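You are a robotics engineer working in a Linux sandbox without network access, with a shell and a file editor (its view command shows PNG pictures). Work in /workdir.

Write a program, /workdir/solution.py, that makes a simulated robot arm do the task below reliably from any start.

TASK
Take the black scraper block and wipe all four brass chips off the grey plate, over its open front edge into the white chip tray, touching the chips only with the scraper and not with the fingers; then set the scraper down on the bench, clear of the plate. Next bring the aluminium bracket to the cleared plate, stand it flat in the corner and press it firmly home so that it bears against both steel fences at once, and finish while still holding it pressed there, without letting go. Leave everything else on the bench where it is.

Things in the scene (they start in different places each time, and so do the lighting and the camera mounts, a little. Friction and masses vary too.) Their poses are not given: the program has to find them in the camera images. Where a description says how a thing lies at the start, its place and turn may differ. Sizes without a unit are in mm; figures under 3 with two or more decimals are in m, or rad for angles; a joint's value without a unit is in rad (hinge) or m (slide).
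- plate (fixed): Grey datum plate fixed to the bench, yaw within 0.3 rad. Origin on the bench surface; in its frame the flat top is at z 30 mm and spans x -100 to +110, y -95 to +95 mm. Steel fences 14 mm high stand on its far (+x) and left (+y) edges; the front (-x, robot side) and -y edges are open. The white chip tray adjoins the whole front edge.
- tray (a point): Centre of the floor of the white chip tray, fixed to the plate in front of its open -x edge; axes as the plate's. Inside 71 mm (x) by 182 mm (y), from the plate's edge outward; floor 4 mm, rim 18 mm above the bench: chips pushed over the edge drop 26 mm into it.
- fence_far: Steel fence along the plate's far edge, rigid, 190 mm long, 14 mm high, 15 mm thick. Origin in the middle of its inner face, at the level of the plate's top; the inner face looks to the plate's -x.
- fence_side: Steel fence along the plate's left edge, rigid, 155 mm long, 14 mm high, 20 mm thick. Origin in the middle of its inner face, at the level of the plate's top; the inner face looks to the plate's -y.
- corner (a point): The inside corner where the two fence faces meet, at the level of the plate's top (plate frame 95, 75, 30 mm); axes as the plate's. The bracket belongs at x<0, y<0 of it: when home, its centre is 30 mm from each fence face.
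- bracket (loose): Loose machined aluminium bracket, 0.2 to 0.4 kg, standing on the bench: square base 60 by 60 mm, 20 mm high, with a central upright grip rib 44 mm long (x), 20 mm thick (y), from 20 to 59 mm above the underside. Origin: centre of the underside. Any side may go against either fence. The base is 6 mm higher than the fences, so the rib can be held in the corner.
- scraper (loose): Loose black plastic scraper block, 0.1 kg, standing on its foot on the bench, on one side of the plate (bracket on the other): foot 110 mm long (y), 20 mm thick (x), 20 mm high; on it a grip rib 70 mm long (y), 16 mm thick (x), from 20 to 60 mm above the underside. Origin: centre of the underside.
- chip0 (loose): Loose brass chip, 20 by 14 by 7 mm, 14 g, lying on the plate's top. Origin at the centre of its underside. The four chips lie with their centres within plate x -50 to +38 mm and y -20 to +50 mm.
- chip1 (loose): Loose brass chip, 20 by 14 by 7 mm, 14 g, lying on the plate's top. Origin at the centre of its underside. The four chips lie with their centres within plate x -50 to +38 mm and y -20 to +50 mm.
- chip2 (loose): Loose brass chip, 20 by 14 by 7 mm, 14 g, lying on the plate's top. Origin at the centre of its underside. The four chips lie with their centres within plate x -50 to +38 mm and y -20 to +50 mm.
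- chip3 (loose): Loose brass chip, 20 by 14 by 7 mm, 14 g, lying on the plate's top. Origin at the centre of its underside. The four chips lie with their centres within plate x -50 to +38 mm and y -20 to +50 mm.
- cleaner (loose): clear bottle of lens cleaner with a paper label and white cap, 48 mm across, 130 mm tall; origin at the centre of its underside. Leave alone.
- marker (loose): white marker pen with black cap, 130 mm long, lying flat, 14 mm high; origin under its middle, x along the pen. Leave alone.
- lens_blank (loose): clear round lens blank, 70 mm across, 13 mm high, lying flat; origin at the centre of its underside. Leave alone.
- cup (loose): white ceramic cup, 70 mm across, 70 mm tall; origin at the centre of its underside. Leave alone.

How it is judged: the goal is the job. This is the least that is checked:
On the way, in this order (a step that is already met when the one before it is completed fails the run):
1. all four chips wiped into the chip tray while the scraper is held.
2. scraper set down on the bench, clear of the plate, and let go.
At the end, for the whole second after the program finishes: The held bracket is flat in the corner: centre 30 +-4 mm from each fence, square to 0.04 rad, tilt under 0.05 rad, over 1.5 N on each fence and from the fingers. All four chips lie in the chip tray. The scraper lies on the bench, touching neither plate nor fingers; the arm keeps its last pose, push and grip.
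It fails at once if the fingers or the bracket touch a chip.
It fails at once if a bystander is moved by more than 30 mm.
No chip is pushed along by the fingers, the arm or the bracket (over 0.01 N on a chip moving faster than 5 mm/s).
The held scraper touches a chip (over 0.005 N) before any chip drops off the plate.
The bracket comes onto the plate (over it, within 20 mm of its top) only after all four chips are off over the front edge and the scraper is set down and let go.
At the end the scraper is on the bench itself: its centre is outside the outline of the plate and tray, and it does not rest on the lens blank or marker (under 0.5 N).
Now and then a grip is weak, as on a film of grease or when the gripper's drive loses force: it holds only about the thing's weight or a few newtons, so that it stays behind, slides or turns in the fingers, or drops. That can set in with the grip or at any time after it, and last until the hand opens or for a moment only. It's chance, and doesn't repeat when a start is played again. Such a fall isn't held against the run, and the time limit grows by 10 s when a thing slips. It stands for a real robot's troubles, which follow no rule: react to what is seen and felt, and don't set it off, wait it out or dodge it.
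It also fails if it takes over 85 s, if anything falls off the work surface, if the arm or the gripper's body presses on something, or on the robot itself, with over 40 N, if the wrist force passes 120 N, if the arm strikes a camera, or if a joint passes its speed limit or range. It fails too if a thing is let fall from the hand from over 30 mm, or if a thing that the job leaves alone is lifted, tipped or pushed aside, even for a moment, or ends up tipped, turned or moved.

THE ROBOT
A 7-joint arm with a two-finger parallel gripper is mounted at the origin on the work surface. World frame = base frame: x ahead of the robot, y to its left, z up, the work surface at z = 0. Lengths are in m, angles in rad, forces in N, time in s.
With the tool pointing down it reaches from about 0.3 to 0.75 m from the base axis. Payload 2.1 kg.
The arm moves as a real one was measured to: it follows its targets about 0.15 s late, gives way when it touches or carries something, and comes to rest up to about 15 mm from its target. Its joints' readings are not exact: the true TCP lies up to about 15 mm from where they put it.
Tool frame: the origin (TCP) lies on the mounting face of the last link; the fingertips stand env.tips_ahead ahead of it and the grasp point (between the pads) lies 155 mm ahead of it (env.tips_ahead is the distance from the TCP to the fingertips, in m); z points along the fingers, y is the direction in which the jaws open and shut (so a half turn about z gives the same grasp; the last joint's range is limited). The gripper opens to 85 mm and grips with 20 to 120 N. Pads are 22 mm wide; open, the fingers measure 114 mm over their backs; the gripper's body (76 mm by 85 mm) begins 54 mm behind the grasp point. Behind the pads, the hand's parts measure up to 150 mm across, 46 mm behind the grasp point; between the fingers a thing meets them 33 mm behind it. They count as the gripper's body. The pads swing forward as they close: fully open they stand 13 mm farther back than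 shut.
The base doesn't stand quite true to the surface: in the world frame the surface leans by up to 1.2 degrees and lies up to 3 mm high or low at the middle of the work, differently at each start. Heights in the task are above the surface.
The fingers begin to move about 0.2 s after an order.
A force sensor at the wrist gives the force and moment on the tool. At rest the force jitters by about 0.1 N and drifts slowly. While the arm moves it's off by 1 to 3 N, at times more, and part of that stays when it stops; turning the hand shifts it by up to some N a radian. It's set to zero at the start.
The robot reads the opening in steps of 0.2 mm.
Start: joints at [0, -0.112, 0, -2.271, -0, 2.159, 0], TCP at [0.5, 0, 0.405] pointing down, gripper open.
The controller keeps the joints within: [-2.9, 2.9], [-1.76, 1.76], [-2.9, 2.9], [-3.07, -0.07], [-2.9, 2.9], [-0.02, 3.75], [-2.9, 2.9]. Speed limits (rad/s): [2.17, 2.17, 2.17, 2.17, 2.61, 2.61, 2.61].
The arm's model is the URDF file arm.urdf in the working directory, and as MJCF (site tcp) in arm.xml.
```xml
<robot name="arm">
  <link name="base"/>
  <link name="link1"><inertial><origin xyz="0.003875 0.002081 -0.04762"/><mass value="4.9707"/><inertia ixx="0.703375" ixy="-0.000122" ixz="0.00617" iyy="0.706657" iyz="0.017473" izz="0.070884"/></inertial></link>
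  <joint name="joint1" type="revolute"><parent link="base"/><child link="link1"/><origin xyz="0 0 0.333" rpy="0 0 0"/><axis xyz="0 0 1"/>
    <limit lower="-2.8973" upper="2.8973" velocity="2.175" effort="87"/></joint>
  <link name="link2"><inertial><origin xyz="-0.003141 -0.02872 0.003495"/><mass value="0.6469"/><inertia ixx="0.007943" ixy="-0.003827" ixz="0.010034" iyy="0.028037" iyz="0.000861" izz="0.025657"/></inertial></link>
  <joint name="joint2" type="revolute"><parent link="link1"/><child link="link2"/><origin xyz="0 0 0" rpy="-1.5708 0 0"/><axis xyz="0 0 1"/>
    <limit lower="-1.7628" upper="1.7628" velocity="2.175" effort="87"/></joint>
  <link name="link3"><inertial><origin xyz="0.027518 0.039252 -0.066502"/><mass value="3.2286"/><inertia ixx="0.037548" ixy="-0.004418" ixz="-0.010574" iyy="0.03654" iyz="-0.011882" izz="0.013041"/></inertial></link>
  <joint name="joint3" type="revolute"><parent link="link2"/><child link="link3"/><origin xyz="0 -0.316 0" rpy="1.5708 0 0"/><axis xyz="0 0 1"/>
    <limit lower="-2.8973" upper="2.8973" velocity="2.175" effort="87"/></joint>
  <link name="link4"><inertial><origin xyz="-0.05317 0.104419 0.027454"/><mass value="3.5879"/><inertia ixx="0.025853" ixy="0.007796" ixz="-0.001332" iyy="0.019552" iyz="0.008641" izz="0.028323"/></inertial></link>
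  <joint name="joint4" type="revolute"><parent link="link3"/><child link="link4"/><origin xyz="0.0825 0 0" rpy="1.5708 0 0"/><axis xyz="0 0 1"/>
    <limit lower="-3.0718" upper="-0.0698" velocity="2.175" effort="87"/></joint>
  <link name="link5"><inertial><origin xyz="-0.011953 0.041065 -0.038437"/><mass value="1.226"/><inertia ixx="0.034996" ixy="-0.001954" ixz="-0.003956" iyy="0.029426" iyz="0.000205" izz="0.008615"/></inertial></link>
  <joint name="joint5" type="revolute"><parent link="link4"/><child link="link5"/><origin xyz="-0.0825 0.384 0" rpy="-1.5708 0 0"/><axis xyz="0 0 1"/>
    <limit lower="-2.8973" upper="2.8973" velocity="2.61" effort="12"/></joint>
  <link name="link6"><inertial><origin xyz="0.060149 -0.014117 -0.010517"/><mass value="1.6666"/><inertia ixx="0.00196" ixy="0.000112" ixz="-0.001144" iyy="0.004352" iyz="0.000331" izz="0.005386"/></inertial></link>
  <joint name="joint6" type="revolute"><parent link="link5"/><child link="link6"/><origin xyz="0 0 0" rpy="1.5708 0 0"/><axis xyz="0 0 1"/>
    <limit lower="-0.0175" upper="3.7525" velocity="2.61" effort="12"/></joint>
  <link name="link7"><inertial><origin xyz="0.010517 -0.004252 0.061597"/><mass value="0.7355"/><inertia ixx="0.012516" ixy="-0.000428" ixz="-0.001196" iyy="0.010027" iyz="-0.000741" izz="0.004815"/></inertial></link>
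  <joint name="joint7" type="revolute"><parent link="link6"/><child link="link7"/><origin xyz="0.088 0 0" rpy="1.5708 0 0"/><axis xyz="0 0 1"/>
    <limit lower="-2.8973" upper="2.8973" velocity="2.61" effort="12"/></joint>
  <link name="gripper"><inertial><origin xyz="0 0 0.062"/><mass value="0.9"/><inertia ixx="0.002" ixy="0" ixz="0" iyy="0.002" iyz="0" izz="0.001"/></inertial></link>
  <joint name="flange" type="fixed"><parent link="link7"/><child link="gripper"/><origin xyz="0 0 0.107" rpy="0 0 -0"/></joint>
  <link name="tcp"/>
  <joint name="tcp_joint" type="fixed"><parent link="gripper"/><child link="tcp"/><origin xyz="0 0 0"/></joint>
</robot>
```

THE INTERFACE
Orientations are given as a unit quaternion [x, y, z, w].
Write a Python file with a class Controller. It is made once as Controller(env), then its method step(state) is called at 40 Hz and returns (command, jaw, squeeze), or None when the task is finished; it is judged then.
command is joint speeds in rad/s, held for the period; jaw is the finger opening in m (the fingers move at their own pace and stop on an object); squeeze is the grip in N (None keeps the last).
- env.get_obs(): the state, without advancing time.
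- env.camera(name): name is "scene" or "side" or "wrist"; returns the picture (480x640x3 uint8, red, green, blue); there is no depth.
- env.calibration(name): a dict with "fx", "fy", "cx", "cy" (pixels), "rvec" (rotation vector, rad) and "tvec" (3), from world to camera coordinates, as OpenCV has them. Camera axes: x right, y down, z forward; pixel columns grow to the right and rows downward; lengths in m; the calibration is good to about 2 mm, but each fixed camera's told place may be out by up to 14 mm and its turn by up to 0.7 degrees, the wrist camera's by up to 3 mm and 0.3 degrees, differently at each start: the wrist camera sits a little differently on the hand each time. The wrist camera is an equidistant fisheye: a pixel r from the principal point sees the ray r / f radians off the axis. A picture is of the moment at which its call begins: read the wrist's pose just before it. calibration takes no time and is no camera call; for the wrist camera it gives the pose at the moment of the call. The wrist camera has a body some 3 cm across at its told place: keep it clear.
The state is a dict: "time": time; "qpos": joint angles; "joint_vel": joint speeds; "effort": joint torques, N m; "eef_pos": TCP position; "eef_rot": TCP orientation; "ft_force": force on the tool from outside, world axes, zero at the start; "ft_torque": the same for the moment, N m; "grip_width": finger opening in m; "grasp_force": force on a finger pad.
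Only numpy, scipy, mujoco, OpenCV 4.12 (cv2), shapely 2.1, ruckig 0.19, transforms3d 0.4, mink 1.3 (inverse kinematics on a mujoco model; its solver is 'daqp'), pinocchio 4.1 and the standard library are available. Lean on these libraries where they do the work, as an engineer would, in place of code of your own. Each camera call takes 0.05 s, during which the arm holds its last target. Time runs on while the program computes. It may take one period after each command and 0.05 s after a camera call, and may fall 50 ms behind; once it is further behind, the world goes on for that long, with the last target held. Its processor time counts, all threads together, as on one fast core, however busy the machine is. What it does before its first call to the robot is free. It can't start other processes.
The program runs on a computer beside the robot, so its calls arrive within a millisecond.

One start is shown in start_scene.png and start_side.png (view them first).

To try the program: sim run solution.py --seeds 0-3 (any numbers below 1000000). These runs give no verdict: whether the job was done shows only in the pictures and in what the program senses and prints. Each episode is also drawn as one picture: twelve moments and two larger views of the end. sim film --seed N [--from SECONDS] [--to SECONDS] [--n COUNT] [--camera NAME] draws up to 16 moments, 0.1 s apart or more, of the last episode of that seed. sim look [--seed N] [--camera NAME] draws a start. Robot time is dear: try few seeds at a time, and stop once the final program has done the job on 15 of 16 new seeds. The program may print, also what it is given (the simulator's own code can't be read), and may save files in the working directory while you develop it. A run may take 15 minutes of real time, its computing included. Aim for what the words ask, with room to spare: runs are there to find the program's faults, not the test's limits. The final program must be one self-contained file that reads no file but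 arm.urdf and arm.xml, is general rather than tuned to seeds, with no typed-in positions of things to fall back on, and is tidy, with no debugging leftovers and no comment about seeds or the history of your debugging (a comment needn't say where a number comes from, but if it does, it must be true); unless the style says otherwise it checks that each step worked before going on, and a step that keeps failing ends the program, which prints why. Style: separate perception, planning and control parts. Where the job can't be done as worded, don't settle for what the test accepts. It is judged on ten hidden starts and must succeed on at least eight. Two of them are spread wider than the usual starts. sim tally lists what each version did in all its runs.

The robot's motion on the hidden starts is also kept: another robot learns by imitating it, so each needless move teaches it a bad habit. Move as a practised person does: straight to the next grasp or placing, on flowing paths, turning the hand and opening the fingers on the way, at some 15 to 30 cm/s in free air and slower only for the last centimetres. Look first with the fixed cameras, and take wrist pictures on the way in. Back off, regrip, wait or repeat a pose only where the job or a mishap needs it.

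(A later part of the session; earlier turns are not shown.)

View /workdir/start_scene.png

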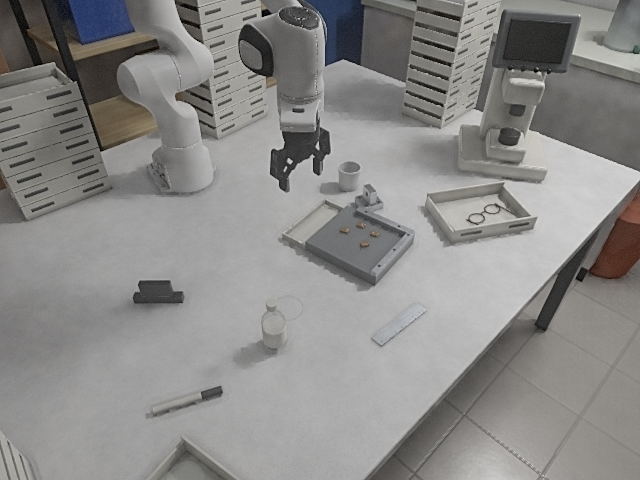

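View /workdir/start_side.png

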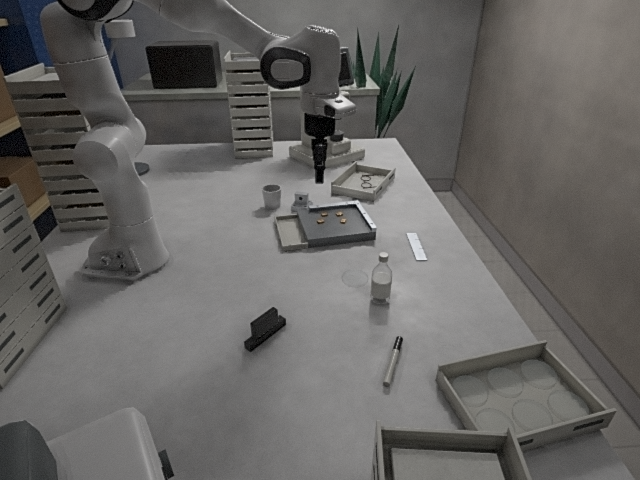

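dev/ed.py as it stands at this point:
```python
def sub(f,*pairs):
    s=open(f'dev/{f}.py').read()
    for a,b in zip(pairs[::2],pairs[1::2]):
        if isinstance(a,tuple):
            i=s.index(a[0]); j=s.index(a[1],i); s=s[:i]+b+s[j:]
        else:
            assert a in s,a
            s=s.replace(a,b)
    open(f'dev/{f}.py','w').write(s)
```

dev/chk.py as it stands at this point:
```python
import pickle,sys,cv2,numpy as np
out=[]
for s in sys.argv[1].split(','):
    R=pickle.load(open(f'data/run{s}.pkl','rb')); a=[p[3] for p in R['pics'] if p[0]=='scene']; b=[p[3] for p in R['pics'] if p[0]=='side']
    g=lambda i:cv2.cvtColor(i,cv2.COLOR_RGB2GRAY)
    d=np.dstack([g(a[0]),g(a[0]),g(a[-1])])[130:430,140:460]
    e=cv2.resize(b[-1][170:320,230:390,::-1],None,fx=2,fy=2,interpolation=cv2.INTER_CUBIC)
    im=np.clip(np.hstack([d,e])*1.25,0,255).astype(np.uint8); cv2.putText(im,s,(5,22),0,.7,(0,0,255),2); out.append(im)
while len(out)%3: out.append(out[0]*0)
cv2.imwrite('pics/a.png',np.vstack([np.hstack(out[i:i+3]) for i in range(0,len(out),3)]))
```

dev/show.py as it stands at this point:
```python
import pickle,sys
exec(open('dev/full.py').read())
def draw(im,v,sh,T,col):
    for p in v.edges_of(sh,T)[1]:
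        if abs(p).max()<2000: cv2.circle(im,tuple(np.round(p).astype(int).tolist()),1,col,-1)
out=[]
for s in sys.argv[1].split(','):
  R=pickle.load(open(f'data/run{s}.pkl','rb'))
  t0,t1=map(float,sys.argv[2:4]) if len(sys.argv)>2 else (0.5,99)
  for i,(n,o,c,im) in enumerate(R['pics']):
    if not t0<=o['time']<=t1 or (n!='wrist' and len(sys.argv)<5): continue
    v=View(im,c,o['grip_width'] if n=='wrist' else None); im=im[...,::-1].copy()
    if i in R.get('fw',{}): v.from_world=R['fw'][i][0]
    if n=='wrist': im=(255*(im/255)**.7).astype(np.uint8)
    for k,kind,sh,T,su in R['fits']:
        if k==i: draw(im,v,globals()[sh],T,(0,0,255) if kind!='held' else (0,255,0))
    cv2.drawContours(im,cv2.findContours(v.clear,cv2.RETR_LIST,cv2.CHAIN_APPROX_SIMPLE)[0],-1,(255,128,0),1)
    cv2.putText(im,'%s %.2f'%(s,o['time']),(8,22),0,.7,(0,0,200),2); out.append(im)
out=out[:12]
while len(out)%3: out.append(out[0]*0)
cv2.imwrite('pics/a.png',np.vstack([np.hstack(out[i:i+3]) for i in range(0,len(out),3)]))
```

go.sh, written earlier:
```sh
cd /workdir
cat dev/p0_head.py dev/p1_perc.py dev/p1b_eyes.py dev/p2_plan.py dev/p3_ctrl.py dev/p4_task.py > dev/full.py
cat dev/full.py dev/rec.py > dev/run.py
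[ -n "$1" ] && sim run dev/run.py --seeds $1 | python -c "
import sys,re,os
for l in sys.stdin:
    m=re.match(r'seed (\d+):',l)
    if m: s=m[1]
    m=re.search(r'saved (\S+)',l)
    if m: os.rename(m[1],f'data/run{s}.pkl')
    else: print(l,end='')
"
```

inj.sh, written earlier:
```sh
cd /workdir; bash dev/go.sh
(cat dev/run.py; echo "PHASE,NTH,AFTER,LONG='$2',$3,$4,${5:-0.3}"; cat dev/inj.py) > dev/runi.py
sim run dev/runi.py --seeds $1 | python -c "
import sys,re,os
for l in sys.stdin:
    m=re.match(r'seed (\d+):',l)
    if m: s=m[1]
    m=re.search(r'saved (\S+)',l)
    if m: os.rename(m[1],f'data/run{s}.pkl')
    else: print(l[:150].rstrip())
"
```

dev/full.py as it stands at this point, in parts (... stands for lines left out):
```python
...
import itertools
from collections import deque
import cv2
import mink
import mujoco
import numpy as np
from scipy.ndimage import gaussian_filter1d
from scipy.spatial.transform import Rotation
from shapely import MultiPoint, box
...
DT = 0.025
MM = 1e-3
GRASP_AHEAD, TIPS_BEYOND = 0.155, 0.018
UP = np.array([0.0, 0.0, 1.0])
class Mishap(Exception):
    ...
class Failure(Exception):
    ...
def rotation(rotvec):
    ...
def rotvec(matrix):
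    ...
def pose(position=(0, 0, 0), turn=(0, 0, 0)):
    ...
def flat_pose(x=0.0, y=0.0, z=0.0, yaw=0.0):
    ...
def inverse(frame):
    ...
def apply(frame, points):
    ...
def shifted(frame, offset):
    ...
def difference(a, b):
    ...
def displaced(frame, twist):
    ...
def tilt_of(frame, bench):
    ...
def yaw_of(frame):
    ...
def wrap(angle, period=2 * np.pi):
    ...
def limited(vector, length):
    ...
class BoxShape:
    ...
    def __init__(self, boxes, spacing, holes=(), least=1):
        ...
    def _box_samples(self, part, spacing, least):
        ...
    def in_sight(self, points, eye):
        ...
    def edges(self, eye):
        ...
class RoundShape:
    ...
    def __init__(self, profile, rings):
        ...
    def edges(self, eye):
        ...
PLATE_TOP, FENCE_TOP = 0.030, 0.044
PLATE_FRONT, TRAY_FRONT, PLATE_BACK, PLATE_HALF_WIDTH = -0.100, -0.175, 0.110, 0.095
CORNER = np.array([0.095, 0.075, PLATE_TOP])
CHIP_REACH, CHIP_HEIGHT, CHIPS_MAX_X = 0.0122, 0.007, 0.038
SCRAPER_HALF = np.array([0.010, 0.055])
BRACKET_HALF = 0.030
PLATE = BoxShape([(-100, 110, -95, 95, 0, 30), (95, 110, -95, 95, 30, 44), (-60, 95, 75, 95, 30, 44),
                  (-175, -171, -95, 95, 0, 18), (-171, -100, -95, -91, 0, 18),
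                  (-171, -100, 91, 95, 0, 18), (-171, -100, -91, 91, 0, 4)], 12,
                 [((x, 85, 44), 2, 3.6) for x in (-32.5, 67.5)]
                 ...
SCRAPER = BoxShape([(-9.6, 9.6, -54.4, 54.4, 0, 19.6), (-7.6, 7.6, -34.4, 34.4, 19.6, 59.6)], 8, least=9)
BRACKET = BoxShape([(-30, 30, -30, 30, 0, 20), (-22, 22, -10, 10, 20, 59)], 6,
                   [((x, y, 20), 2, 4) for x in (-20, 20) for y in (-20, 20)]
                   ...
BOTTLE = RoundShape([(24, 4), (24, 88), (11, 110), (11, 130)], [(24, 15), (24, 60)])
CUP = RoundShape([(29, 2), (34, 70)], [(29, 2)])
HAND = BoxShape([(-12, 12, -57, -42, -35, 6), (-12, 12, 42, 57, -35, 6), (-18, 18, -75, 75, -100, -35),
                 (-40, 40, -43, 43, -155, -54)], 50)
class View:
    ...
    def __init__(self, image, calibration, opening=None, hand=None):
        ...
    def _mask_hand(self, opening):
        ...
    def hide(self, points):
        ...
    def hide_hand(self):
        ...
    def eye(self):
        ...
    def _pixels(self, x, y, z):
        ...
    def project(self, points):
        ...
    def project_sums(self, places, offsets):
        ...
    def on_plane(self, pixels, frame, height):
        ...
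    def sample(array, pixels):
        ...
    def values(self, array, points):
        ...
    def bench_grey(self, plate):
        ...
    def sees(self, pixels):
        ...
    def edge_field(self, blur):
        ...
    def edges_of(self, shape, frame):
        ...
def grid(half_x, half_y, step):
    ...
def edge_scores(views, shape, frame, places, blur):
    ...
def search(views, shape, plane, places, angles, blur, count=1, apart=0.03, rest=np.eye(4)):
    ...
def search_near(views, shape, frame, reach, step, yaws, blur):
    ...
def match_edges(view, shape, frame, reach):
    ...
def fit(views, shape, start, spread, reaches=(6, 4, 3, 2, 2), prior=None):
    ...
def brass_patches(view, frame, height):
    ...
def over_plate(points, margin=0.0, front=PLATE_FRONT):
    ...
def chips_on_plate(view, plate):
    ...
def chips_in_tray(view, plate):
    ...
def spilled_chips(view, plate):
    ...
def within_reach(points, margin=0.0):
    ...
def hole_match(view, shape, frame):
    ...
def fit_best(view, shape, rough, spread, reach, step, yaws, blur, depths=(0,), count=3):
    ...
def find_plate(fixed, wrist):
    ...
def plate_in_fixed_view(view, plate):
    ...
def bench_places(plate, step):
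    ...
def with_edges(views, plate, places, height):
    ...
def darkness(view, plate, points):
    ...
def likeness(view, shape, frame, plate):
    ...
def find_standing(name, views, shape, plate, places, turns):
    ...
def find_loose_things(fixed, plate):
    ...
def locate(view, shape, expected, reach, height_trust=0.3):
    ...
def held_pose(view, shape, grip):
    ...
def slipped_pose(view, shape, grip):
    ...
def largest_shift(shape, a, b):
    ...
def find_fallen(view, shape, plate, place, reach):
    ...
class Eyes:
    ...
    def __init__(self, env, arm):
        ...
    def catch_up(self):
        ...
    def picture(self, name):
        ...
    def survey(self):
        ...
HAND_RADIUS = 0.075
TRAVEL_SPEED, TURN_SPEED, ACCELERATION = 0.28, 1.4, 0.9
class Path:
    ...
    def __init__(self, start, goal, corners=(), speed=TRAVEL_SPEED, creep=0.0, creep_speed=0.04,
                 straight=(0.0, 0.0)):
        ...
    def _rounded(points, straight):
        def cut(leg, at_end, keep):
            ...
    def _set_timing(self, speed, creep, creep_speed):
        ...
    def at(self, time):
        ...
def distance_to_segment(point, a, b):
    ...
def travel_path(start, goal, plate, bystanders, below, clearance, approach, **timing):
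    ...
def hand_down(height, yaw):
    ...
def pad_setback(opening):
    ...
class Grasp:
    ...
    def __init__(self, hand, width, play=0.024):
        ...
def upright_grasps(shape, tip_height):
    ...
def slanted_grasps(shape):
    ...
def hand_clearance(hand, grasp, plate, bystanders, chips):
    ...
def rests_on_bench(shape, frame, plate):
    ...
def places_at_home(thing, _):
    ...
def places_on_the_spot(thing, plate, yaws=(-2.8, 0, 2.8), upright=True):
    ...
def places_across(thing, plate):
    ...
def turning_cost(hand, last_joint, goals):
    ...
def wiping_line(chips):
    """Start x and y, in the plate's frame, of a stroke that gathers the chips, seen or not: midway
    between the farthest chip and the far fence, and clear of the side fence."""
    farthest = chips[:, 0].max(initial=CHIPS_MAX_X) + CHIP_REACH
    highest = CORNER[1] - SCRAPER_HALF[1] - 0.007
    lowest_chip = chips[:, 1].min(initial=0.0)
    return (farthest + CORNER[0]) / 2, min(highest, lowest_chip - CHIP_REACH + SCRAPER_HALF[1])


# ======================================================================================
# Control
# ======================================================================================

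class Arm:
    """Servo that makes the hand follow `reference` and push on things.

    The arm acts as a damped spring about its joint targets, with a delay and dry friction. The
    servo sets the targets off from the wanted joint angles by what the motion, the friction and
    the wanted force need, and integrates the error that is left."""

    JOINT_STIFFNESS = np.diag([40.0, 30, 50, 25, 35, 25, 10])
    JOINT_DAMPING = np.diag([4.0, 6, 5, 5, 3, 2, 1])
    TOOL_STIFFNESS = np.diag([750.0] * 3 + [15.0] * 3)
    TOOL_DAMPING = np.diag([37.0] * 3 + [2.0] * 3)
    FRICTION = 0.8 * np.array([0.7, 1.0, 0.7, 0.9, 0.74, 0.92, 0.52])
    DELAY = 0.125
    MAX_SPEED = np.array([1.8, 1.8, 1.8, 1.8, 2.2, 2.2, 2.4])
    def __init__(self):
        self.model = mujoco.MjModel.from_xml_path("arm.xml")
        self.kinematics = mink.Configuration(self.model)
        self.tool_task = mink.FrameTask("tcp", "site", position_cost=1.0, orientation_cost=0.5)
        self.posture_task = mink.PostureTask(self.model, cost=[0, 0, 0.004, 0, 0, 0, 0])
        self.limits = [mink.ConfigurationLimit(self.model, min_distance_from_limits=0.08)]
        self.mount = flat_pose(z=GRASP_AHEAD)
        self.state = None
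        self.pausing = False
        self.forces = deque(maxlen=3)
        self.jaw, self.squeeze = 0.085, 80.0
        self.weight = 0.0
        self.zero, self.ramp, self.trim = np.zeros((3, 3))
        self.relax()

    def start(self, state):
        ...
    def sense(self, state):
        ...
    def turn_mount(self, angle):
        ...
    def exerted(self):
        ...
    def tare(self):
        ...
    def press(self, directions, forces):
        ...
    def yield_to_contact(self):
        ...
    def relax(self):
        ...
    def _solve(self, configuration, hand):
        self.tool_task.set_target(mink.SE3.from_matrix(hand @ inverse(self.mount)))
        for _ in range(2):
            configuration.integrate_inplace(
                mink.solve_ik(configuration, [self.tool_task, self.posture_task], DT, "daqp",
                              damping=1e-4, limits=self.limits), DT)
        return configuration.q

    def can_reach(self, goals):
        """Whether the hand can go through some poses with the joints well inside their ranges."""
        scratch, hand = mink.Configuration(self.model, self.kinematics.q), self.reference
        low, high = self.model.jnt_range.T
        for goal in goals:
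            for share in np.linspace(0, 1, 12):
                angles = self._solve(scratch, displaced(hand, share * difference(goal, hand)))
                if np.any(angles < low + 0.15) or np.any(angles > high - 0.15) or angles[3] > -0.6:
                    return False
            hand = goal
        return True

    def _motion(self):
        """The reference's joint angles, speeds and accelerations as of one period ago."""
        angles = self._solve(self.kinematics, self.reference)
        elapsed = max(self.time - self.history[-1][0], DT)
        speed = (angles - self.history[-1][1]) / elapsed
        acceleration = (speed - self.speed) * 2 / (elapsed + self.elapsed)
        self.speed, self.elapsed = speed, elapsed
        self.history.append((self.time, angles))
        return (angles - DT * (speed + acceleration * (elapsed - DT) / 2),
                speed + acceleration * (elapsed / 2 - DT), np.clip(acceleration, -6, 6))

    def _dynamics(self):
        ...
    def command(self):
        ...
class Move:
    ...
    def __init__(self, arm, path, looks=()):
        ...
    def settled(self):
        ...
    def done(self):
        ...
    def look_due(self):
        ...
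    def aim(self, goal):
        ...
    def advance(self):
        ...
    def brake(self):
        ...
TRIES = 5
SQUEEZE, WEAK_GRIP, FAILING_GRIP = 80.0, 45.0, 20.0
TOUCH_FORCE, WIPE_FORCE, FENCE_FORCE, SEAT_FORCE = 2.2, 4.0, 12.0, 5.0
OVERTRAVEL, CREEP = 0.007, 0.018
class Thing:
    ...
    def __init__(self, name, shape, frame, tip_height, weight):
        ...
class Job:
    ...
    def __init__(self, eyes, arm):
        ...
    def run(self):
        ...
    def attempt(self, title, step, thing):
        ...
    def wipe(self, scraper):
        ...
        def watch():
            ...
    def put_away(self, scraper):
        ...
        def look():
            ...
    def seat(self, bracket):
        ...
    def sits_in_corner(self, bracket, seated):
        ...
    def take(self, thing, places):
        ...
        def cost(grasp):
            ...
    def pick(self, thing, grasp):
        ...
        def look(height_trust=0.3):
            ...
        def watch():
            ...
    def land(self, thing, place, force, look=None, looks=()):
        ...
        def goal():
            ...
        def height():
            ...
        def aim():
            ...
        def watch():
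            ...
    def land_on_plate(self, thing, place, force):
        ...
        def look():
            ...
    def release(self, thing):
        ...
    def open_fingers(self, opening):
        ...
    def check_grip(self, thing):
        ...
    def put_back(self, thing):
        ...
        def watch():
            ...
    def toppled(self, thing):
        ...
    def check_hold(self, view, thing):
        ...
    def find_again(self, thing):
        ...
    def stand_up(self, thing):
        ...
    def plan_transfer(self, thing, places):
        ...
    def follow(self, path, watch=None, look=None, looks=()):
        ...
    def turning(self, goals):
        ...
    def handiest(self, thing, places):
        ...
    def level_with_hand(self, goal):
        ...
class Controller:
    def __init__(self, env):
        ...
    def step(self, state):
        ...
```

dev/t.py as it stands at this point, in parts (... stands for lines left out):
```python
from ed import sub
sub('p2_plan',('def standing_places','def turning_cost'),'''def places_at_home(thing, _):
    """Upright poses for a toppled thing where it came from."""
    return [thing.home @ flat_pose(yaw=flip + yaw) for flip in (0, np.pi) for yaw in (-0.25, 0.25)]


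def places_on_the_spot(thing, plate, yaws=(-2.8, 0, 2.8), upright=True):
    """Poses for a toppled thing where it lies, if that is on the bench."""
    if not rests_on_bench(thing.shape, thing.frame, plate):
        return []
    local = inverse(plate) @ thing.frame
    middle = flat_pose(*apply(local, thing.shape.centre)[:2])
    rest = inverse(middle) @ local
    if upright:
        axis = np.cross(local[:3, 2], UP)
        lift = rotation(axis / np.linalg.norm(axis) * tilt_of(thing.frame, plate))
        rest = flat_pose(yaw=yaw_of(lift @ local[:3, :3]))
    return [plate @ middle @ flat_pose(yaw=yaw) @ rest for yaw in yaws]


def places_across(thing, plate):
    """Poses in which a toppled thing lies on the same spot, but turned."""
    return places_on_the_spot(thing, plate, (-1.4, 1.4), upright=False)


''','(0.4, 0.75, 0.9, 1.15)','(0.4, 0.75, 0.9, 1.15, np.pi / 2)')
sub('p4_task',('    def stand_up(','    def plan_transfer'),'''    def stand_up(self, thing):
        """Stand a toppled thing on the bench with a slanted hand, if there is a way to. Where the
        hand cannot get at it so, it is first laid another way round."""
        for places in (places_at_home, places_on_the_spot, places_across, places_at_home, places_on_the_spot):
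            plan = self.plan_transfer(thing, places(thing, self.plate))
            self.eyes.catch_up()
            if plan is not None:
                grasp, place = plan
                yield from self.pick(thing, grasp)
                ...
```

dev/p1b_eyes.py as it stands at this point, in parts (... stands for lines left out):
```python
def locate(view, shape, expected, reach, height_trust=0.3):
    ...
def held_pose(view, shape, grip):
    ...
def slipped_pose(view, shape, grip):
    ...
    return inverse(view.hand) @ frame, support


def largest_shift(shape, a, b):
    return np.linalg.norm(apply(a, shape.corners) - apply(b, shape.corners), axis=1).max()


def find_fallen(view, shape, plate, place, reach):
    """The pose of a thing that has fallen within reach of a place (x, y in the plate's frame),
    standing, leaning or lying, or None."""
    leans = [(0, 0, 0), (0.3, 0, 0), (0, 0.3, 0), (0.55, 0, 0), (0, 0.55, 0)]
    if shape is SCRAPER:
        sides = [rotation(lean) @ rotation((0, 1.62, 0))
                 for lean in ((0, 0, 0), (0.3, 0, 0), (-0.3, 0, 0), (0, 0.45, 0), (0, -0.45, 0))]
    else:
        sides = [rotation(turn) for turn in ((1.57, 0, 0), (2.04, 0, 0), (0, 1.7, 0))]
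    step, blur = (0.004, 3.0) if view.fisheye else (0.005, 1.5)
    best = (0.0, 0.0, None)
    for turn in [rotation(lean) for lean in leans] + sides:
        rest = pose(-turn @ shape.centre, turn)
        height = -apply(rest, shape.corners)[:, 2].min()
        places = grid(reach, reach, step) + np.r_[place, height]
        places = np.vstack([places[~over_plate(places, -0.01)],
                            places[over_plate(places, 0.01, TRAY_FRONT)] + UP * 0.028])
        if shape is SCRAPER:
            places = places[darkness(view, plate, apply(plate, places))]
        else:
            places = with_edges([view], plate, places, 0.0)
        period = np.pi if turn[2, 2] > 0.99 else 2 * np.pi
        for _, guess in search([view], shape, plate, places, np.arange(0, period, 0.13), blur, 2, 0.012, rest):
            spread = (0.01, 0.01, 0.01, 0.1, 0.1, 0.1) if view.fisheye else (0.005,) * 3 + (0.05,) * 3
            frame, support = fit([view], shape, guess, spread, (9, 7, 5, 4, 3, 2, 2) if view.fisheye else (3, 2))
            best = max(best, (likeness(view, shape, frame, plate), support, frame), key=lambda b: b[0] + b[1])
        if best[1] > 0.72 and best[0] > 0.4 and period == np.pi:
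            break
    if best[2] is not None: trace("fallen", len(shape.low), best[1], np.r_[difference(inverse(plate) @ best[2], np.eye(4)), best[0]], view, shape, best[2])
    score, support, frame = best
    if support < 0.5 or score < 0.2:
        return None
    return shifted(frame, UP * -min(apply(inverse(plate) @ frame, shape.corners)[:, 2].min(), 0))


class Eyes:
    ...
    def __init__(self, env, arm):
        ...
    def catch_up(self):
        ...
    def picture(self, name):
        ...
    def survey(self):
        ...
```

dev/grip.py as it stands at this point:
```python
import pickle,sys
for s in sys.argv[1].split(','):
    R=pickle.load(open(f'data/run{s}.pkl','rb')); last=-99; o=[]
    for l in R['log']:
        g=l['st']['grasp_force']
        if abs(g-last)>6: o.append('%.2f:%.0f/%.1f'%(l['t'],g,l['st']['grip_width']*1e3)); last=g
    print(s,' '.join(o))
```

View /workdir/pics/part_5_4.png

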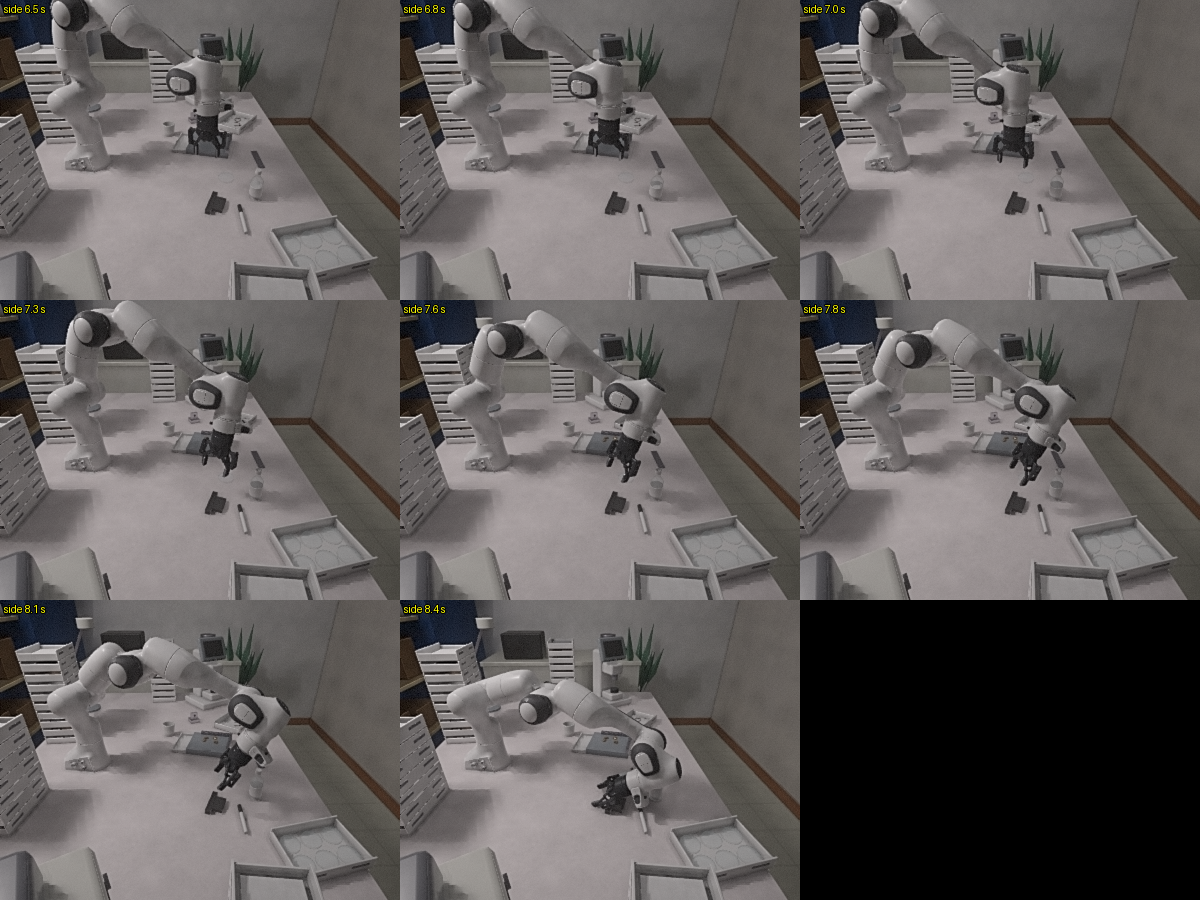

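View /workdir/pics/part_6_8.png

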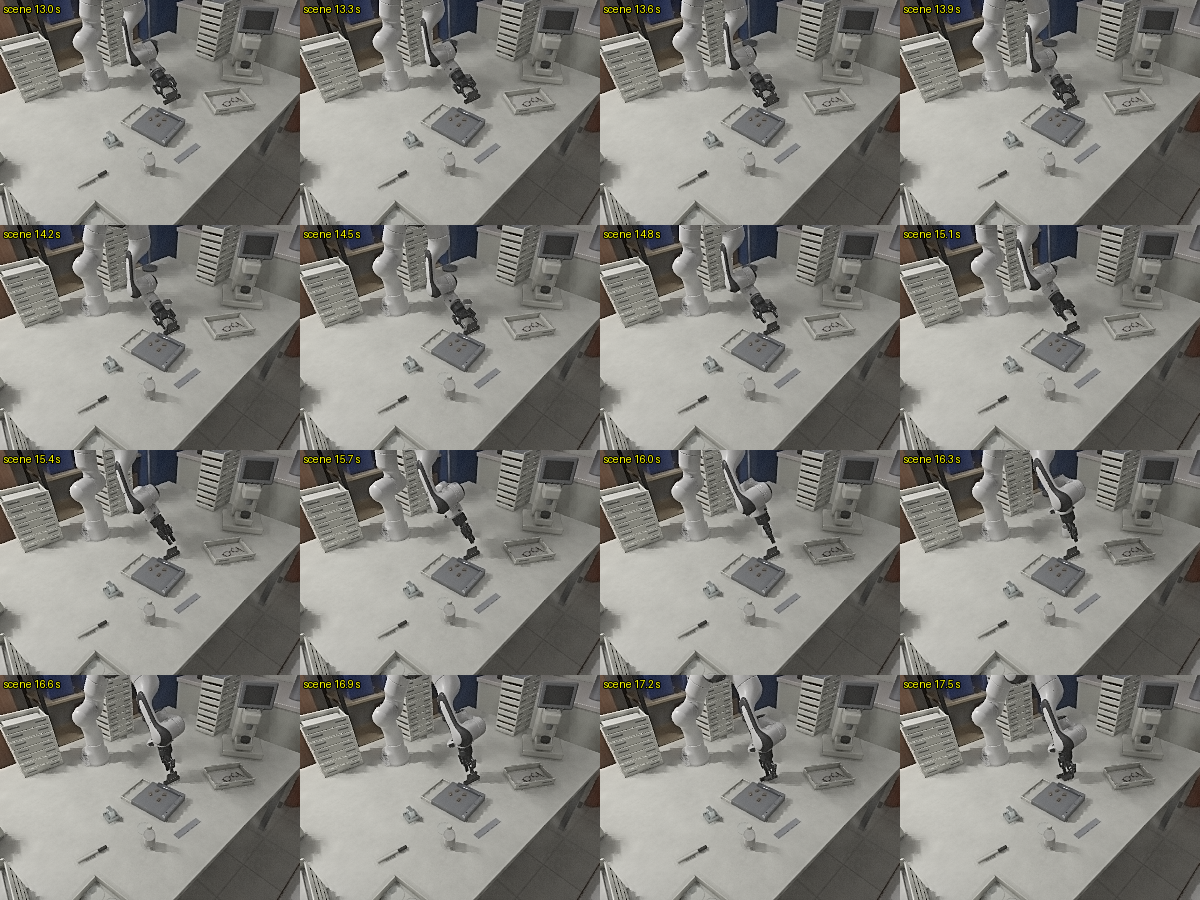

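```bash
cd /workdir; cat > dev/t.py <<'E'
from ed import sub
sub('p3_ctrl','''        self.kinematics = mink''','''        self.model.jnt_range[3, 1] = self.STRAIGHTEST_ELBOW
        self.kinematics = mink''','''    MAX_SPEED =''','''    STRAIGHTEST_ELBOW = -0.7
    MAX_SPEED =''',
('    def can_reach','    def _motion'),'''    def can_reach(self, goals):
        """Whether the hand can visit some poses from above, with the joints well inside their
        ranges and the wrist not flipped."""
        scratch, hand = mink.Configuration(self.model, self.kinematics.q), self.reference
        low, high = self.model.jnt_range.T + [[0.15], [-0.15]]
        low[4], high[4:6] = -1.5, (1.5, 3.0)
        for goal in [shifted(goal, UP * rise) for goal in goals for rise in (0.11, 0.0, 0.11)]:
            twist = difference(goal, hand)
            for share in np.linspace(0, 1, 3 + int(4 * np.linalg.norm(twist)))[1:]:
                angles = self._solve(scratch, displaced(hand, share * twist))
                if np.any(angles < low) or np.any(angles > high):
                    return False
            hand = goal
        return True

''')
sub('p4_task','TRIES = 5','TRIES = 9')
E
python dev/t.py; bash dev/go.sh; python dev/mc.py; for c in 0.004 0.008; do sed -i "s/cost=\[0, 0, 0.004, 0, [0-9.]*, 0, 0\]/cost=[0, 0, 0.004, 0, $c, 0, 0]/" dev/full.py; python dev/mc.py; done
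```

```text
s 52 [0.19 0.92 0.14]
b0 20 [0.4  0.5  0.07]
b1 20 [0.25 0.95 0.17]
b2 18 [0.83 0.94 0.07]
s 52 [0.21 0.92 0.14]
b0 20 [0.45 0.65 0.07]
b1 20 [0.25 0.95 0.17]
b2 18 [0.83 0.94 0.07]
s 52 [0.17 0.9  0.14]
b0 20 [0.5  0.55 0.06]
b1 20 [0.35 0.95 0.16]
b2 18 [0.83 0.94 0.08]
```

```bash
cd /workdir; bash dev/inj.sh 4,8 carry 0 0.6 | grep -v -e ' locate' -e ' held' -e drawn -e printed
```

```text
seed 4: ran (25.32 s, 0.72 s of it while the program computed)
  peaks (forces smoothed over 0.04 s; joint_speed as a share of its limit): {'wrist_N': 17.82, 'joint_speed': 0.72}
    0.87 pick
    3.22 close
    3.42 carry
    INJECT 4.0417 [ 469.7 -369.2  106.8]
    Trouble wiping the plate: the grip on the scraper gave way.
    4.27 mishap
    Trouble wiping the plate: the scraper slipped out of the fingers.
    4.62 mishap
    4.87 find
       5.92 fallen  sup 0.89 [  50.6 -429.5   -1.    18.2   24.2 3047.1  724.9]
    5.97 pick
    7.24 close
    7.42 carry
    10.22 touch 2.277781748820631
    10.22 stroke
    12.09 carry
    15.24 touch -0.3057989350799833
    15.32 open
    15.57 pick
    19.79 close
    20.02 carry
    22.52 touch -3.4189482249915217
    22.52 slide
    22.99 press
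    23.87 end [ 0.6 -0.7 -2.9  1.9 -1.2 -6.3] [13.4 12.8 -4.7]
seed 8: ran (35.15 s, 1.1 s of it while the program computed)
  peaks (forces smoothed over 0.04 s; joint_speed as a share of its limit): {'wrist_N': 19.09, 'joint_speed': 0.83}
    0.79 pick
    3.12 close
    3.32 carry
    INJECT 3.9417 [490.8 314.5 100.7]
    Trouble wiping the plate: the grip on the scraper gave way.
    4.17 mishap
    Trouble wiping the plate: the scraper slipped out of the fingers.
    4.52 mishap
    4.77 find
       5.79 fallen  sup 0.82 [   -4.7   202.3     9.1 -2173.5   267.   2060.3   584.4]
    6.30 pick
    8.40 close
    8.57 carry
    10.80 touch -2.2466337361816904
    10.80 open
    11.10 pick
    12.55 close
    12.57 carry
    16.32 touch 2.7804506900599226
    16.32 open
    16.62 pick
    19.50 close
    19.70 carry
    22.07 touch 0.1566707610266941
    22.07 stroke
    23.95 carry
    26.30 touch 0.07515415146223176
    26.38 open
    26.62 pick
    29.82 close
    30.05 carry
    32.38 touch 0.673952033901635
    32.38 slide
    32.85 press
    33.70 end [ 0.5  0.9  0.6 -0.1 -2.8 10.9] [13.4 13.1 -4.9]
2 run
```

```bash
cd /workdir; f(){ bash dev/inj.sh "$@" | grep -v -e ' locate' -e ' held' -e drawn -e printed -e 'mishap$' -e 'close$'; }; f 9 carry 1 0.6; f 0,13 carry 2 0.7; f 1 press 0 0.3
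```

```text
seed 9: ran (19.7 s, 0.78 s of it while the program computed)
  peaks (forces smoothed over 0.04 s; joint_speed as a share of its limit): {'wrist_N': 18.67, 'joint_speed': 0.67}
    0.93 pick
    3.27 carry
    5.90 touch 3.272894845886937
    5.90 stroke
    7.78 carry
    INJECT 8.4 [511.9  87.6 134.6]
    Trouble putting the scraper away: the scraper slipped out of the fingers.
    9.25 find
       10.38 fallen  sup 0.84 [-136.5  180.9    6.7   43.5   14.   282.1  545.4]
    10.43 pick
    13.75 carry
    16.93 touch -1.130077779925916
    16.93 slide
    17.40 press
    18.25 end [ 0.4  0.2 -0.7 -0.1 -2.9  0.6] [13.7 12.7 -5.2]
1 run
seed 0: ran (22.82 s, 0.89 s of it while the program computed)
  peaks (forces smoothed over 0.04 s; joint_speed as a share of its limit): {'wrist_N': 19.44, 'joint_speed': 0.52}
    1.04 pick
    3.24 carry
    5.54 touch -0.8379272754494431
    5.54 stroke
    7.42 carry
    9.77 touch -0.03186535369741171
    9.84 open
    10.09 pick
    13.82 carry
    INJECT 14.5417 [449.1 428.8 117.3]
    Trouble seating the bracket: the bracket slipped out of the fingers.
    15.39 find
       16.44 fallen  sup 0.93 [-132.1  173.8    3.    17.   -22.9  174.5  915.5]
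    16.49 pick
    17.99 carry
    20.04 touch -0.008351806508385698
    20.04 slide
    20.52 press
    21.37 end [ 0.8 -0.   0.5  3.6 -1.7  5.3] [13.5 13.3 -5.1]
seed 13: ran (23.37 s, 0.89 s of it while the program computed)
  peaks (forces smoothed over 0.04 s; joint_speed as a share of its limit): {'wrist_N': 19.3, 'joint_speed': 0.75}
    1.04 pick
    3.17 carry
    5.87 touch 1.6681998907857587
    5.87 stroke
    7.74 carry
    10.44 touch 0.9496309551248164
    10.52 open
    10.77 pick
    14.59 carry
    INJECT 15.2917 [398.8 456.8 113.1]
    Trouble seating the bracket: the bracket slipped out of the fingers.
    16.14 find
       17.17 fallen  sup 0.88 [-114.4  128.5   -1.8   -2.2  -17.1   46.7  829. ]
    17.22 pick
    18.64 carry
    20.57 touch -0.2196898300760187
    20.57 slide
    21.04 press
    21.92 end [ 0.6 -0.2  0.9  3.9 -0.5 -1.6] [13.5 13.1 -5.4]
2 run
seed 1: ran (24.85 s, 0.75 s of it while the program computed)
  peaks (forces smoothed over 0.04 s; joint_speed as a share of its limit): {'wrist_N': 21.48, 'joint_speed': 0.69}
    0.90 pick
    3.40 carry
    6.10 touch 2.0345162662758534
    6.10 stroke
    7.97 carry
    10.62 touch 0.5934067647888409
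    10.70 open
    10.95 pick
    15.05 carry
    17.40 touch -1.1023004640261858
    17.40 slide
    17.88 press
    INJECT 18.2 [609.6 185.7  76.9]
    18.43 open
    Trouble seating the bracket: the bracket did not press home firmly.
    18.80 pick
    19.25 carry
    19.25 touch -0.24717576505206887
    20.05 slide
    20.38 press
    20.40 open
    Trouble seating the bracket: the bracket did not press home firmly.
    20.73 pick
    21.38 carry
    21.38 touch -0.14264771108048582
    22.10 slide
    22.48 press
    23.40 end [ 0.4  0.1  0.1 -0.6 -4.1  8.5] [14.  11.8 -5.2]
1 run
```

```bash
cd /workdir; f(){ bash dev/inj.sh "$@" | grep -v -e ' locate' -e drawn -e printed -e 'mishap$' -e 'close$'; }; f 5 stroke 0 0.5; f 2 carry 0 1.7 0.3; python dev/chk.py 9,1,8,5,2
```

View /workdir/pics/a.png

```text
seed 5: ran (20.49 s, 0.87 s of it while the program computed)
  peaks (forces smoothed over 0.04 s; joint_speed as a share of its limit): {'wrist_N': 19.49, 'joint_speed': 0.37}
    1.02 pick
       3.79 held  sup 0.68 [ 0.2 -2.5 -0.1  0.   0.   0. ]
    3.79 carry
       6.09 held  sup 0.57 [-0.1 -0.1 -0.2  0.  -0.1 -0. ]
    6.92 touch -1.0692146178331026
    6.92 stroke
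    INJECT 7.4417 [623.   23.7  78.7]
    8.79 carry
       10.69 held  sup 0.64 [ 0.7 -0.  -0.1  0.   0.   0. ]
    11.62 touch -2.6493484754315952
    11.69 open
    11.94 pick
       15.47 held  sup 0.78 [-0.  -0.7  0.2  0.   0.   0.1]
    15.47 carry
       17.02 held  sup 0.65 [ 0.3  0.1  0.1 -0.  -0.1 -0.1]
    17.74 touch 1.4078600167192454
    17.74 slide
    18.22 press
       19.04 held  sup 0.76 [-0.3  0.1  0.2 -0.  -0.1 -0. ]
    19.04 end [ 0.   0.   1.6  1.1 -4.1  3.6] [13.9 13.3 -5.2]
1 run
seed 2: ran (9.02 s, 1.43 s of it while the program computed)
  peaks (forces smoothed over 0.04 s; joint_speed as a share of its limit): {'wrist_N': 9.24, 'joint_speed': 0.77}
    1.03 pick
       3.28 held  sup 0.69 [ 1.5 -0.9 -0.6 -0.  -0.3 -0. ]
    3.28 carry
    INJECT 5.0083 [599.5  45.  124.9]
       5.21 held  sup 0.65 [ 0.1  0.  -0.2  0.  -0.  -0. ]
    Trouble wiping the plate: the scraper came down on something.
    5.68 carry
    Trouble wiping the plate: the scraper slipped out of the fingers.
    5.93 find
       7.03 fallen  sup 0.76 [   8.4    8.6   41.4   29.9 1587.8    7.2  532.5]
    Stopped: the scraper has toppled where the hand cannot stand it up.
1 run
```

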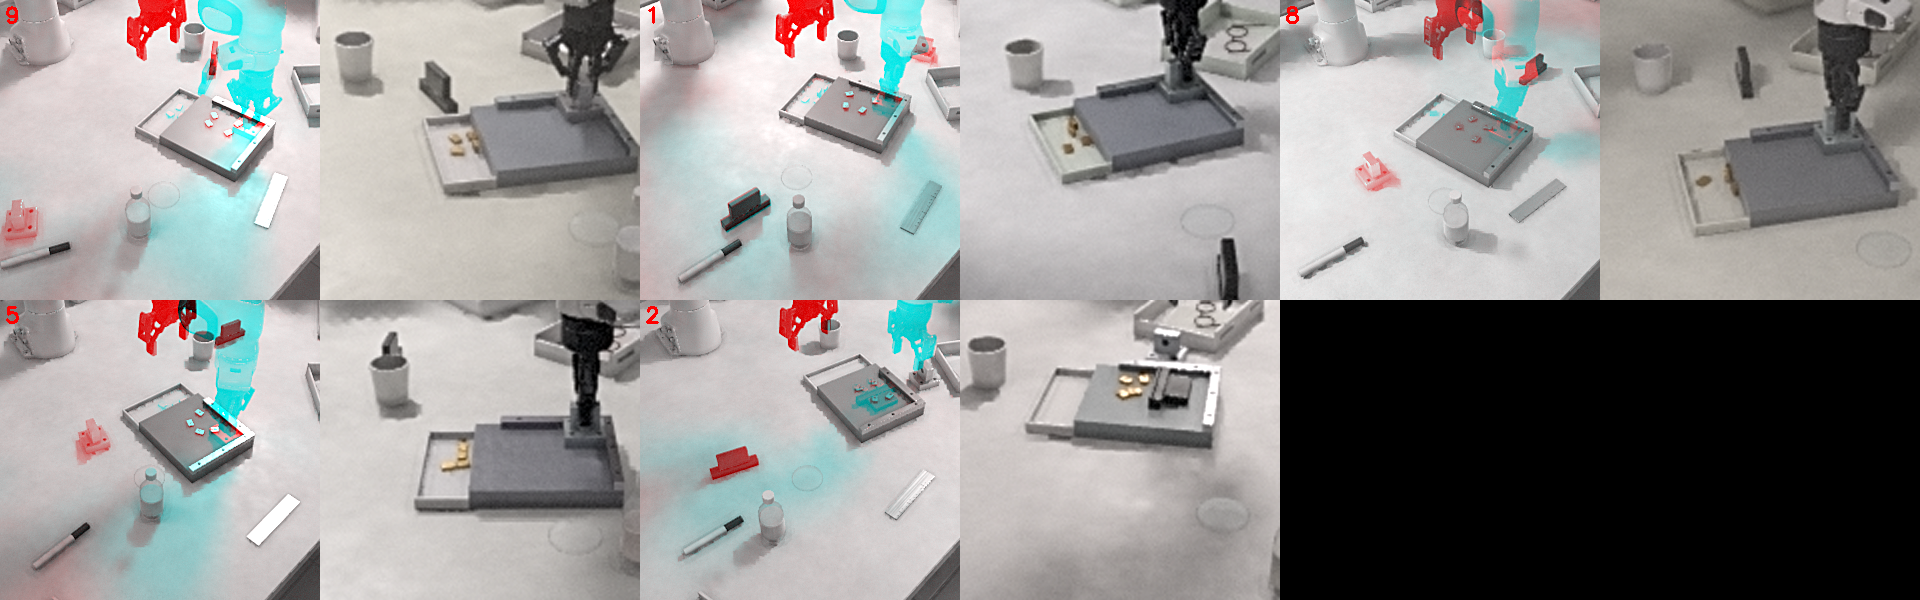

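```bash
cd /workdir; cat > dev/t.py <<'E'
from ed import sub
sub('p2_plan',('def places_at_home','def turning_cost'),'''def places_at_home(thing, _):
    """Upright poses for a toppled thing where it came from."""
    return [thing.home @ flat_pose(yaw=flip + yaw) for flip in (0, np.pi) for yaw in (-0.25, 0.25)]


def places_on_the_spot(thing, plate):
    """Upright poses for a toppled thing where it lies, if that is on the bench."""
    if not rests_on_bench(thing.shape, thing.frame, plate):
        return []
    local = inverse(plate) @ thing.frame
    axis = np.cross(local[:3, 2], UP)
    upright = rotation(axis / np.linalg.norm(axis) * tilt_of(thing.frame, plate)) @ local[:3, :3]
    x, y, _ = apply(local, thing.shape.centre)
    return [plate @ flat_pose(x, y, 0, yaw_of(upright) + yaw) for yaw in (-2.8, 0, 2.8)]


def places_to_lie(thing, plate):
    """Other poses for a toppled thing to lie in: turned on the spot if that is on the bench, or
    else on its side where it came from."""
    local = inverse(plate) @ thing.frame
    if rests_on_bench(thing.shape, thing.frame, plate):
        middle = flat_pose(*apply(local, thing.shape.centre)[:2])
        return [plate @ middle @ flat_pose(yaw=yaw) @ inverse(middle) @ local for yaw in (-1.4, 1.4)]
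    sides = [resting_pose(thing.shape, rotation((0, sign * np.pi / 2, 0))) for sign in (-1, 1)]
    return [thing.home @ flat_pose(yaw=yaw) @ side for yaw in (0, np.pi) for side in sides]


''')
sub('p4_task','places_across','places_to_lie',
'''        for places in (places_at_home, places_on_the_spot, places_to_lie, places_at_home, places_on_the_spot):
''','''        standing = (places_at_home, places_on_the_spot)
        for places in (*standing, places_to_lie, *standing, places_to_lie, *standing):
''')
sub('p1b_eyes','''def find_fallen(''','''def resting_pose(shape, turn):
    """The pose of a turned shape that touches the plane z = 0 with its centre above the origin."""
    x, y, _ = turn @ shape.centre
    return pose((-x, -y, -(shape.corners @ turn[2]).min()), turn)


def find_fallen(''','''        rest = pose(-turn @ shape.centre, turn)
        height = -apply(rest, shape.corners)[:, 2].min()
''','''        rest = pose(-turn @ shape.centre, turn)
        height = apply(resting_pose(shape, turn), shape.centre)[2]
''')
E
python dev/t.py;f(){ bash dev/inj.sh "$@" | grep -v -e ' locate' -e drawn -e printed -e 'mishap$' -e 'close$'; };  f 2 carry 0 1.7 0.3
```

```text
seed 2: ran (8.97 s, 1.39 s of it while the program computed)
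  peaks (forces smoothed over 0.04 s; joint_speed as a share of its limit): {'wrist_N': 9.12, 'joint_speed': 0.77}
    1.06 pick
       3.31 held  sup 0.66 [ 1.4 -0.9 -0.3  0.  -0.1 -0. ]
    3.31 carry
    INJECT 5.0333 [599.3  44.8 125.2]
       5.23 held  sup 0.62 [ 0.3 -0.  -0.3  0.  -0.1 -0. ]
    Trouble wiping the plate: the scraper came down on something.
    5.68 carry
    Trouble wiping the plate: the scraper slipped out of the fingers.
    5.93 find
       7.03 fallen  sup 0.64 [  13.1   -5.5   30.9  -14.5 1670.9   10.3  580.1]
    Stopped: the scraper has toppled where the hand cannot stand it up.
1 run
```

```bash
cd /workdir; python dev/show.py 2 5 8; python - <<'E'
s=open('dev/t4.py').read()
s=s[:s.index('def dbg')]+'''
n,o,c,im=[p for p in R['pics'] if p[0]=='wrist'][-1]
v=View(im,c,o['grip_width']); v.from_world=list(R['fw'].values())[-1][0]
ch=np.vstack([chips_on_plate(v,j.plate),chips_in_tray(v,j.plate)]); print(ch)
for g in slanted_grasps(th.shape):
    h=th.frame@g.hand; sl=np.pi-tilt_of(h,j.plate)
    if sl<1.25: print('%.2f'%sl,hand_clearance(h,g,j.plate,j.bystanders,ch),hand_clearance(h,g,j.plate,j.bystanders,[]),arm.can_reach([h]),[(round(np.pi-tilt_of(p@g.hand,j.plate),1),round(hand_clearance(p@g.hand,g,j.plate,j.bystanders,[]),3),arm.can_reach([h,p@g.hand])) for p in places_to_lie(th,j.plate) if tilt_of(p@g.hand,j.plate)>1.8])
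'''
open('dev/t5.py','w').write(s)
E
python dev/t5.py 2
```

View /workdir/pics/a.png

```text
[[-0.085  0.218  0.972  0.573]
 [ 0.021  0.976 -0.217  0.141]
 [-0.996  0.002 -0.087  0.033]
 [ 0.     0.     0.     1.   ]] [ 0.688 -0.286  0.001] False [0.017 0.017 0.019 0.019 0.021 0.021 0.021 0.021 0.032 0.032 0.036 0.036 0.038 0.038 0.04  0.04 ]
[[-0.027 -0.004  0.033]
 [-0.024  0.042  0.033]]
0.92 -0.001645317262751217 -0.001645317262751217 False [(np.float64(0.8), np.float64(0.002), False), (np.float64(0.8), np.float64(-0.042), False)]
0.77 0.0 0.0 False [(np.float64(0.7), np.float64(0.003), False), (np.float64(0.7), np.float64(-0.014), False)]
0.52 0.0 0.0 True [(np.float64(0.4), np.float64(0.005), False), (np.float64(0.4), np.float64(0.005), True)]
0.10 0.0 0.0 True [(np.float64(0.0), np.float64(0.01), False), (np.float64(0.0), np.float64(0.01), True)]
0.92 -0.001645317262751217 -0.001645317262751217 False [(np.float64(0.8), np.float64(0.002), False), (np.float64(0.8), np.float64(-0.042), False)]
0.77 0.0 0.0 False [(np.float64(0.7), np.float64(0.003), False), (np.float64(0.7), np.float64(-0.014), False)]
0.52 0.0 0.0 False [(np.float64(0.4), np.float64(0.005), False), (np.float64(0.4), np.float64(0.005), False)]
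0.10 0.0 0.0 True [(np.float64(0.0), np.float64(0.01), False), (np.float64(0.0), np.float64(0.01), False)]
```

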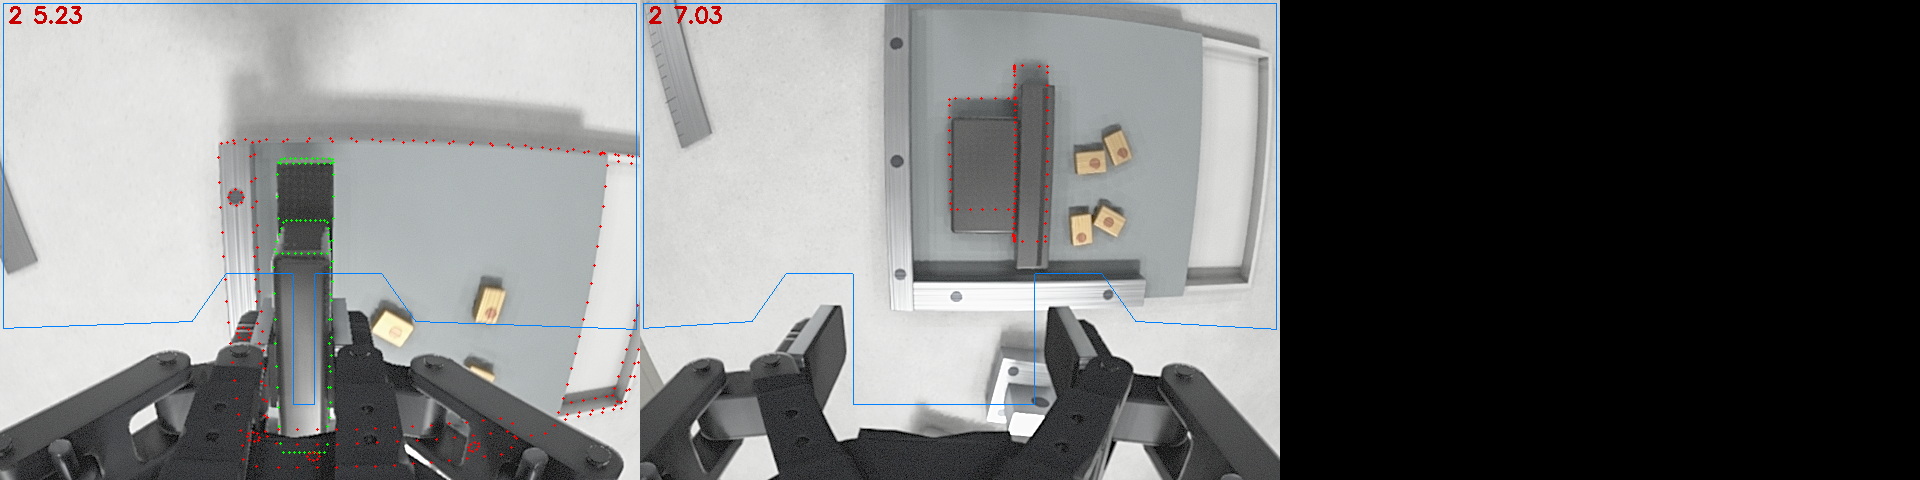

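```bash
cd /workdir; cat > dev/t.py <<'E'
from ed import sub
sub('p1b_eyes','''    return shifted(frame, UP * -min(apply(inverse(plate) @ frame, shape.corners)[:, 2].min(), 0))
''','''    frame = unsunk(shape, frame, plate)
    closer = locate(view, shape, frame, 0.02) if view.fisheye and support < 0.8 else None
    return frame if closer is None else unsunk(shape, closer, plate)
''','''def find_fallen(''','''def unsunk(shape, frame, plate):
    """A pose raised as far as it reaches into the bench or the plate."""
    corners = apply(inverse(plate) @ frame, shape.corners)
    floor = np.where(over_plate(corners, -0.008), PLATE_TOP, 0.0)
    return shifted(frame, UP * max((floor - corners[:, 2]).max(), 0))


def find_fallen(''')
E
python dev/t.py; bash dev/go.sh; python - <<'E'
s=open('dev/t5.py').read()
s=s.replace("for g in slanted","""def trace(k,n,s,d,*a): print(k,s,d)
th.frame=find_fallen(v,th.shape,j.plate,(inverse(j.plate)@th.frame)[:2,3]+(.04,.02),.09); print(inverse(j.plate)@th.frame)
for g in slanted""")
exec(s.replace("sys.argv[1]","2"))
E
```

```text
[[-0.085  0.218  0.972  0.573]
 [ 0.021  0.976 -0.217  0.141]
 [-0.996  0.002 -0.087  0.033]
 [ 0.     0.     0.     1.   ]] [ 0.688 -0.286  0.001] False [0.017 0.017 0.019 0.019 0.021 0.021 0.021 0.021 0.032 0.032 0.036 0.036 0.038 0.038 0.04  0.04 ]
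[[-0.027 -0.004  0.033]
 [-0.024  0.042  0.033]]
fallen 0.6947465 [ 0.009 -0.002  0.042 -0.066  1.671 -0.036  0.519]
locate 0.69489086 [ 0.     0.    -0.002 -0.003  0.001  0.   ]
[[-0.1   -0.023  0.995  0.009]
 [-0.067  0.998  0.016 -0.002]
 [-0.993 -0.065 -0.102  0.046]
 [ 0.     0.     0.     1.   ]]
0.92 0.003513787795011533 0.003513787795011533 False [(np.float64(0.8), np.float64(0.002), False), (np.float64(0.8), np.float64(-0.042), False)]
0.78 0.00448811071385502 0.00448811071385502 False [(np.float64(0.7), np.float64(0.003), False), (np.float64(0.7), np.float64(-0.014), False)]
0.53 0.006525463350885788 0.006525463350885788 True [(np.float64(0.4), np.float64(0.005), False), (np.float64(0.4), np.float64(0.005), True)]
0.12 0.010790512295494506 0.010790512295494506 True [(np.float64(0.0), np.float64(0.01), False), (np.float64(0.0), np.float64(0.01), True)]
0.92 0.003513787795011533 0.003513787795011533 False [(np.float64(0.8), np.float64(0.002), False), (np.float64(0.8), np.float64(-0.042), False)]
0.78 0.004488110713855006 0.004488110713855006 False [(np.float64(0.7), np.float64(0.003), False), (np.float64(0.7), np.float64(-0.014), False)]
0.53 0.006525463350885788 0.006525463350885788 False [(np.float64(0.4), np.float64(0.005), False), (np.float64(0.4), np.float64(0.005), False)]
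0.12 0.010790512295494499 0.010790512295494499 True [(np.float64(0.0), np.float64(0.01), False), (np.float64(0.0), np.float64(0.01), False)]
```

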